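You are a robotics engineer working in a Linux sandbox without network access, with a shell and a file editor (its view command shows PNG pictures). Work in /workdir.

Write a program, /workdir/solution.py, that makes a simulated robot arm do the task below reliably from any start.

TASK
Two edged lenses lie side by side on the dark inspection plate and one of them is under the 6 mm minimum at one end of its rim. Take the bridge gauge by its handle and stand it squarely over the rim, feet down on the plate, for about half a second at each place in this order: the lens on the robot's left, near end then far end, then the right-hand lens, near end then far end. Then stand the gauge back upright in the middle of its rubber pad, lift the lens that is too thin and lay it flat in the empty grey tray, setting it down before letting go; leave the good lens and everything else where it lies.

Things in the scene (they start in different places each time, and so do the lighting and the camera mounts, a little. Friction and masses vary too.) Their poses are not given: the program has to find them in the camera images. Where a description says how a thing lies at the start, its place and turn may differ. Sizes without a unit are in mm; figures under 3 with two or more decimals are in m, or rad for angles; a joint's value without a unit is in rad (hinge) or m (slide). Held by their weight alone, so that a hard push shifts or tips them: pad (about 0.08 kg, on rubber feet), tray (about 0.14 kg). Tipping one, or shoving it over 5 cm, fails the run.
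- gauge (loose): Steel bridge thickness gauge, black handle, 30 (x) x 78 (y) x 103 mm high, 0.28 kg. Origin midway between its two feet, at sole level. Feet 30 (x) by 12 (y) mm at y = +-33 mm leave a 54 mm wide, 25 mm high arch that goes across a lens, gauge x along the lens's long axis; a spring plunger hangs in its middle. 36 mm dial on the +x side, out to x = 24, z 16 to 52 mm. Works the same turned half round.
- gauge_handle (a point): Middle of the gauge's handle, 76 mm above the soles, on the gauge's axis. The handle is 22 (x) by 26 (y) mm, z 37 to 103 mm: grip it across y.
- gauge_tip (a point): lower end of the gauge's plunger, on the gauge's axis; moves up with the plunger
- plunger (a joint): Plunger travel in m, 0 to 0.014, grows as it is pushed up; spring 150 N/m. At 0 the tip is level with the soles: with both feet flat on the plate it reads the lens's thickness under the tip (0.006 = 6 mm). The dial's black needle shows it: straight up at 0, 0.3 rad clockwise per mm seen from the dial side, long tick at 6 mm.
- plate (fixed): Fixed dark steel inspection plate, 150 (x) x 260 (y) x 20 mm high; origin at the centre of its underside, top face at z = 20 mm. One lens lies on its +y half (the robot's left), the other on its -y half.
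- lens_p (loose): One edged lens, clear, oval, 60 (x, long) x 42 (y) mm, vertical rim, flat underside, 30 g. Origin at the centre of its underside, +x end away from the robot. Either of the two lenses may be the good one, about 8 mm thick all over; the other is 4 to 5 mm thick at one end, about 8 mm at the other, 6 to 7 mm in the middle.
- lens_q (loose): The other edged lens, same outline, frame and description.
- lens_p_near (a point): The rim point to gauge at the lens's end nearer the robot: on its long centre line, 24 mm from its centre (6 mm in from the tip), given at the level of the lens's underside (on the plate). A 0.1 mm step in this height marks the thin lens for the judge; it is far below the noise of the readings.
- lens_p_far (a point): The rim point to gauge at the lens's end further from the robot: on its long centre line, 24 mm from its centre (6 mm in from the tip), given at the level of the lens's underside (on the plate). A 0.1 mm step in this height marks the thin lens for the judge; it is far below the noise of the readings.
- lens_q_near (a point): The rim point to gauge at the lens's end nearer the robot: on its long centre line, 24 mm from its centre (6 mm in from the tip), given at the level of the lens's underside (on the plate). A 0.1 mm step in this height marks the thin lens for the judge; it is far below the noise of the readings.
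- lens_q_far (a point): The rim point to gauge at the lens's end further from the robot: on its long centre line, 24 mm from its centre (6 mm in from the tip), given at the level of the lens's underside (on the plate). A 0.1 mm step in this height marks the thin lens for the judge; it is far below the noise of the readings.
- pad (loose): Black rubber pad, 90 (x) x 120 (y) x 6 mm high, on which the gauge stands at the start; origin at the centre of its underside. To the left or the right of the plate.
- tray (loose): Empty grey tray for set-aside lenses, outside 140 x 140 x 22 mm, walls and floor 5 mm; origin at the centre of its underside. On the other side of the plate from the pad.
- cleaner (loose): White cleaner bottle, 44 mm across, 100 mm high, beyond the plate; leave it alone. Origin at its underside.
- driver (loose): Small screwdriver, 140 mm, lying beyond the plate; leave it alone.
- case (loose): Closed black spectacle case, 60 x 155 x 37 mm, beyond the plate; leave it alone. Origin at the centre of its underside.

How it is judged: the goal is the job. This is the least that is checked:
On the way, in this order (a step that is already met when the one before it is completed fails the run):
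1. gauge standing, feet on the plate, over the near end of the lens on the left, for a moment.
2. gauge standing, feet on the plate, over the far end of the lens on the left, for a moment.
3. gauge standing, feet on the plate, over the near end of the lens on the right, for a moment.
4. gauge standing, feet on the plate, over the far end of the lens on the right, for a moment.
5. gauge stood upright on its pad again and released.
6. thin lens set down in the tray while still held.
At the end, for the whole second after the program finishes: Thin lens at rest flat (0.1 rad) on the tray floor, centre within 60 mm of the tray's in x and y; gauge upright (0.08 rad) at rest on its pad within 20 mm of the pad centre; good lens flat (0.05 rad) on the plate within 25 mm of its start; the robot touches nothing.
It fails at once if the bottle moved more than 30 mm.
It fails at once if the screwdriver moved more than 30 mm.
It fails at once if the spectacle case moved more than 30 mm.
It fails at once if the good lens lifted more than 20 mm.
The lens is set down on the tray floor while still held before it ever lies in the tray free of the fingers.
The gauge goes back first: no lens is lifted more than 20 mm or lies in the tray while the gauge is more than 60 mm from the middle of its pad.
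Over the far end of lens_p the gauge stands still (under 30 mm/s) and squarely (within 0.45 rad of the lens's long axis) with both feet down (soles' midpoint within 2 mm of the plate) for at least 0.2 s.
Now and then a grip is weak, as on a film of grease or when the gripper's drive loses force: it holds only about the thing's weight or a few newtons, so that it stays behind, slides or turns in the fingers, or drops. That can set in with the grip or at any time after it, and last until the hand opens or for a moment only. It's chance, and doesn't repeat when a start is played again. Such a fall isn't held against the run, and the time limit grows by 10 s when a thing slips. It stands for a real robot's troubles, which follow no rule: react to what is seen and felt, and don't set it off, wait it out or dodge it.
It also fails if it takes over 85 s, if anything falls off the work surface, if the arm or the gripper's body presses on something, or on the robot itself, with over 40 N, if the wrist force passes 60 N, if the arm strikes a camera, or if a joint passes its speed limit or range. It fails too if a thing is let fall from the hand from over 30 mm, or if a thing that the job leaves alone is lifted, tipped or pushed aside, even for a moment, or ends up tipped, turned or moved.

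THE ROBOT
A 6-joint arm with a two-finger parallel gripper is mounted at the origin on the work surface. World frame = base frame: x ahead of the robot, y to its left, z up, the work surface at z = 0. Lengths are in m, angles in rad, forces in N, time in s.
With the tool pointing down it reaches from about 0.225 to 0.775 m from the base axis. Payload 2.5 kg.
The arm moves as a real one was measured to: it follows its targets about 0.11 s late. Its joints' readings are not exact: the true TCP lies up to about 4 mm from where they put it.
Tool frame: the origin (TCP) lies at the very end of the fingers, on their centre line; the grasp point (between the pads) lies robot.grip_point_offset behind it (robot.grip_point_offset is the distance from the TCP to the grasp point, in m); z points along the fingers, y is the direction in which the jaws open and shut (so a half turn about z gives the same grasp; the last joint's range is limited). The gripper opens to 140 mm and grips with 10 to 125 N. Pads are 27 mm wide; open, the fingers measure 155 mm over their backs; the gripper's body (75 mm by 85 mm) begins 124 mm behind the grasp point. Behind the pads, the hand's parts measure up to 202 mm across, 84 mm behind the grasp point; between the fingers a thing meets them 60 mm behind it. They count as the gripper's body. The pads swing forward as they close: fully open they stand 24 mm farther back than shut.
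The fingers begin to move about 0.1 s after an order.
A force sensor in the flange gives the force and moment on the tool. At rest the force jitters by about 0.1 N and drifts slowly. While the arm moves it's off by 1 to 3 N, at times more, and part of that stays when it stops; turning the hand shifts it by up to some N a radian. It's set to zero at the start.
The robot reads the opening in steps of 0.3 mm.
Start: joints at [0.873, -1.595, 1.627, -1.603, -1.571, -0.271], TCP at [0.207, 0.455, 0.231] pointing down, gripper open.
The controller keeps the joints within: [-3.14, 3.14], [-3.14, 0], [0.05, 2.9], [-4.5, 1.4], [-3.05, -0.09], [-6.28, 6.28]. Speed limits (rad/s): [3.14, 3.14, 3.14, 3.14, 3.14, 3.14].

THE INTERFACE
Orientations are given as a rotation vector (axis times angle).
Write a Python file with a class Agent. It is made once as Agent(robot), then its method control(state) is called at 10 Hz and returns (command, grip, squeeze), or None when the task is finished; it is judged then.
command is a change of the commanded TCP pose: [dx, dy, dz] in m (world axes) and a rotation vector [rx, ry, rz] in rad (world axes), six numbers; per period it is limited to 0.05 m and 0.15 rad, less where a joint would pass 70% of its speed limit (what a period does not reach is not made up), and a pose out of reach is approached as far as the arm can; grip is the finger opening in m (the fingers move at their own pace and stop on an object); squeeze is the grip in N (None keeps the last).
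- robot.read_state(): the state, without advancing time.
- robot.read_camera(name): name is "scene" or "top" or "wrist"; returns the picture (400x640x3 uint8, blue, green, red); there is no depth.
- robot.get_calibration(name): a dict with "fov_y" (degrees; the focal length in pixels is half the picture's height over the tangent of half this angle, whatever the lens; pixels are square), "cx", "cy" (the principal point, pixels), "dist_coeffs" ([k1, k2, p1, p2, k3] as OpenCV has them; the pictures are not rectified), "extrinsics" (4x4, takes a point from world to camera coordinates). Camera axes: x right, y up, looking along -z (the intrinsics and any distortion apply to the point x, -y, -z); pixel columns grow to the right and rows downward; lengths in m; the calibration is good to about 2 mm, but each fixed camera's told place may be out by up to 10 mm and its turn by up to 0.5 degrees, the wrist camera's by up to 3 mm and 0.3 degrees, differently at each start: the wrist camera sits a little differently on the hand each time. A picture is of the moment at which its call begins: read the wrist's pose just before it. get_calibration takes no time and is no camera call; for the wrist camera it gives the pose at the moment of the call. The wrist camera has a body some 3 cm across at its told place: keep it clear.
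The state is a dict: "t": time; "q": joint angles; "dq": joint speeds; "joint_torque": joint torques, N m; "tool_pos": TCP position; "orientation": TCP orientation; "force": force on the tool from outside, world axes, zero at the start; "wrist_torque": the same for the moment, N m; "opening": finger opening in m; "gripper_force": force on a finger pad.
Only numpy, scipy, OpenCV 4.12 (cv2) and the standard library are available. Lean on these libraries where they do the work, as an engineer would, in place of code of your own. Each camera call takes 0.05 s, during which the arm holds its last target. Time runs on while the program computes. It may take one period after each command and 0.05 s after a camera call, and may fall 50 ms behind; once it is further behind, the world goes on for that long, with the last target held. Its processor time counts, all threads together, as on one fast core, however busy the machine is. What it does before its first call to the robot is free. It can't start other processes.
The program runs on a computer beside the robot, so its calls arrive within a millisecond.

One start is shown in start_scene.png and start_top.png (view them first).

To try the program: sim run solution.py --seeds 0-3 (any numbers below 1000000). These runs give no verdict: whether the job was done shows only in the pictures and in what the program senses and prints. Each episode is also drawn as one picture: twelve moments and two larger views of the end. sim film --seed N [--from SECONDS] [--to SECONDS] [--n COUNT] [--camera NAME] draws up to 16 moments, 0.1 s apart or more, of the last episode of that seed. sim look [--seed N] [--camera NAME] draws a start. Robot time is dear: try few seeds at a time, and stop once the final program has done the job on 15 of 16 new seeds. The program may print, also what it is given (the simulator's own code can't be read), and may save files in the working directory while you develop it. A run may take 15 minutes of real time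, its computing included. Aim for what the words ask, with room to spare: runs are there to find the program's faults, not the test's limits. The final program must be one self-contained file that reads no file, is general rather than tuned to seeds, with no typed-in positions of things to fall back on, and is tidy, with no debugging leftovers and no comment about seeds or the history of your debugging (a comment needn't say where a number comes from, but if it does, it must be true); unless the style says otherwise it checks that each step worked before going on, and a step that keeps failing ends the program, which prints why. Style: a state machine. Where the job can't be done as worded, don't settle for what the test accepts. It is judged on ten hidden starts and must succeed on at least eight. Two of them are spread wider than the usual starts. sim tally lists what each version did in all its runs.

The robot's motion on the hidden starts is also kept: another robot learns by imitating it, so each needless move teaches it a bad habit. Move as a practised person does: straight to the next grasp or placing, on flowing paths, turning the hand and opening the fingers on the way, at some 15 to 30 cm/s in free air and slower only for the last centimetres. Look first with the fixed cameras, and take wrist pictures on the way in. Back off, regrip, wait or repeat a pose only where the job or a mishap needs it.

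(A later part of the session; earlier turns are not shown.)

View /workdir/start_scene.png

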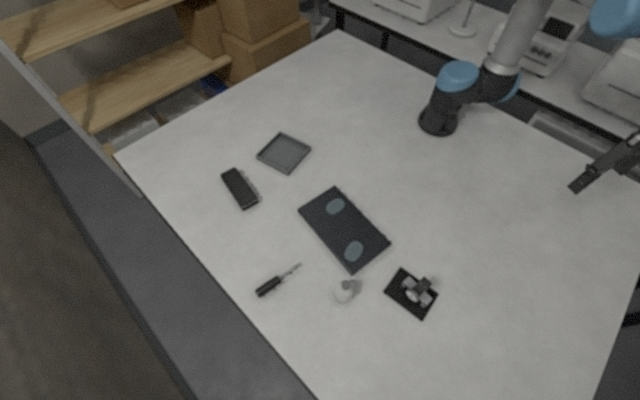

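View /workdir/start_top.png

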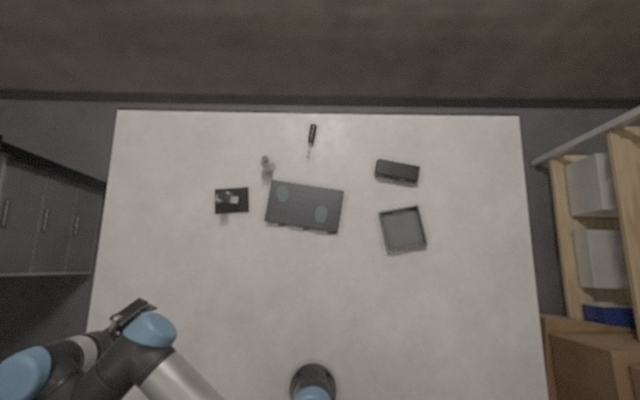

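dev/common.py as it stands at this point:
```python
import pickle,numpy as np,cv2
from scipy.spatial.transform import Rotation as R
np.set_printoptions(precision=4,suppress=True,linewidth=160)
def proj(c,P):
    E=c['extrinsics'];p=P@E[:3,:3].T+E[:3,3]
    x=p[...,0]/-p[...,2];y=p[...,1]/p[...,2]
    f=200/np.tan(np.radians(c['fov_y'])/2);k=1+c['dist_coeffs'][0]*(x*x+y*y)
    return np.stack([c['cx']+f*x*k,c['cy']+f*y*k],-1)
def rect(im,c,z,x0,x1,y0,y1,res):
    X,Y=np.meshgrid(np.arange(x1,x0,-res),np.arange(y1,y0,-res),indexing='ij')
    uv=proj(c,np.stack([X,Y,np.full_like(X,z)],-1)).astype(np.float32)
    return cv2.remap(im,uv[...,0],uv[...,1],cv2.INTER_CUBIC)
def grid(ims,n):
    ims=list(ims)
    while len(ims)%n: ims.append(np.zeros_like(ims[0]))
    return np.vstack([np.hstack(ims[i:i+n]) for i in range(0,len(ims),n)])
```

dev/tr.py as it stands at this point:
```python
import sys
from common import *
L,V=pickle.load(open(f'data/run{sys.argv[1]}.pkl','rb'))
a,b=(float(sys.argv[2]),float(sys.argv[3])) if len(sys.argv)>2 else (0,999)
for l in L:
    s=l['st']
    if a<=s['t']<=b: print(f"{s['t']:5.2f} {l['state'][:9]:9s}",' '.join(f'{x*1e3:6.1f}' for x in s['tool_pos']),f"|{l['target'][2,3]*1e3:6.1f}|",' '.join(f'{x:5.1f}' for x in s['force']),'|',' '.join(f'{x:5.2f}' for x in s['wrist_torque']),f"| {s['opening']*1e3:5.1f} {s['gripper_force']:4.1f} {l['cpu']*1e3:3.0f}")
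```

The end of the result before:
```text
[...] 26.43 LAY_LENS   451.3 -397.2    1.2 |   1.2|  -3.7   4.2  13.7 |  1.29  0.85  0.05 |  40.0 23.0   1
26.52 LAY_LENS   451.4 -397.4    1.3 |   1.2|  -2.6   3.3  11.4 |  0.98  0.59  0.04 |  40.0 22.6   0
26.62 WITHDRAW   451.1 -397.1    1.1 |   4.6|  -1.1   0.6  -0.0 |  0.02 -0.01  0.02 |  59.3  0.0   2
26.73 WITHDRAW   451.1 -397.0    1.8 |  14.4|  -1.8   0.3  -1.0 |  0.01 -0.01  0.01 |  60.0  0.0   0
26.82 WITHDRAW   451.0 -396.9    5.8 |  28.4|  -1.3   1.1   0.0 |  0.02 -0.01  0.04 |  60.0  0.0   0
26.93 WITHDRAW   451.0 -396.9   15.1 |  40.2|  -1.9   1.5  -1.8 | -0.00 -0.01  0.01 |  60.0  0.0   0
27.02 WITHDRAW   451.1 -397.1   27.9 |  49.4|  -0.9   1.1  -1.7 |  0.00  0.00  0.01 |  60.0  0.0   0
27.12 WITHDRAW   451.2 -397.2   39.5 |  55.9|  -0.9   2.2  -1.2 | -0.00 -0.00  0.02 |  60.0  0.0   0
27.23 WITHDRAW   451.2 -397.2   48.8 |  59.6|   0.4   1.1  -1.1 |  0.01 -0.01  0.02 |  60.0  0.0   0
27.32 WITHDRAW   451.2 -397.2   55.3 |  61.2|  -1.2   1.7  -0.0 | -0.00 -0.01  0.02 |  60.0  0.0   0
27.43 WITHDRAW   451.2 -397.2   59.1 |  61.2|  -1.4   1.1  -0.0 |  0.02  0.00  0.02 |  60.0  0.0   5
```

View /workdir/pics/film_18_2.png

```bash
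cd /workdir; cat > dev/pics.py <<'E'
import sys
from common import *
L,V=pickle.load(open(f'data/run{sys.argv[1]}.pkl','rb'))
idx=eval(sys.argv[2]) if len(sys.argv)>2 else range(len(V))
zoom=len(sys.argv)>3
ims=[]
for i in idx:
    v=V[i];im=(255*(v['im']/255)**.75).astype(np.uint8)
    im=cv2.resize(im[130:300,190:390],None,fx=3,fy=3,interpolation=cv2.INTER_CUBIC) if zoom else cv2.resize(im,None,fx=.6,fy=.6,interpolation=cv2.INTER_AREA)
    cv2.putText(im,f"{i} {v['st']['t']:.1f} {v['state']}",(5,15),0,.5,(0,0,255),1);ims.append(im)
cv2.imwrite('pics/m.png',grid(ims,3 if zoom else 5))
E
python3 dev/pics.py 0; cp pics/m.png pics/m2.png; python3 dev/pics.py 0 "[4,7,14,17,22,25]" z
```

View /workdir/pics/m2.png

View /workdir/pics/m.png

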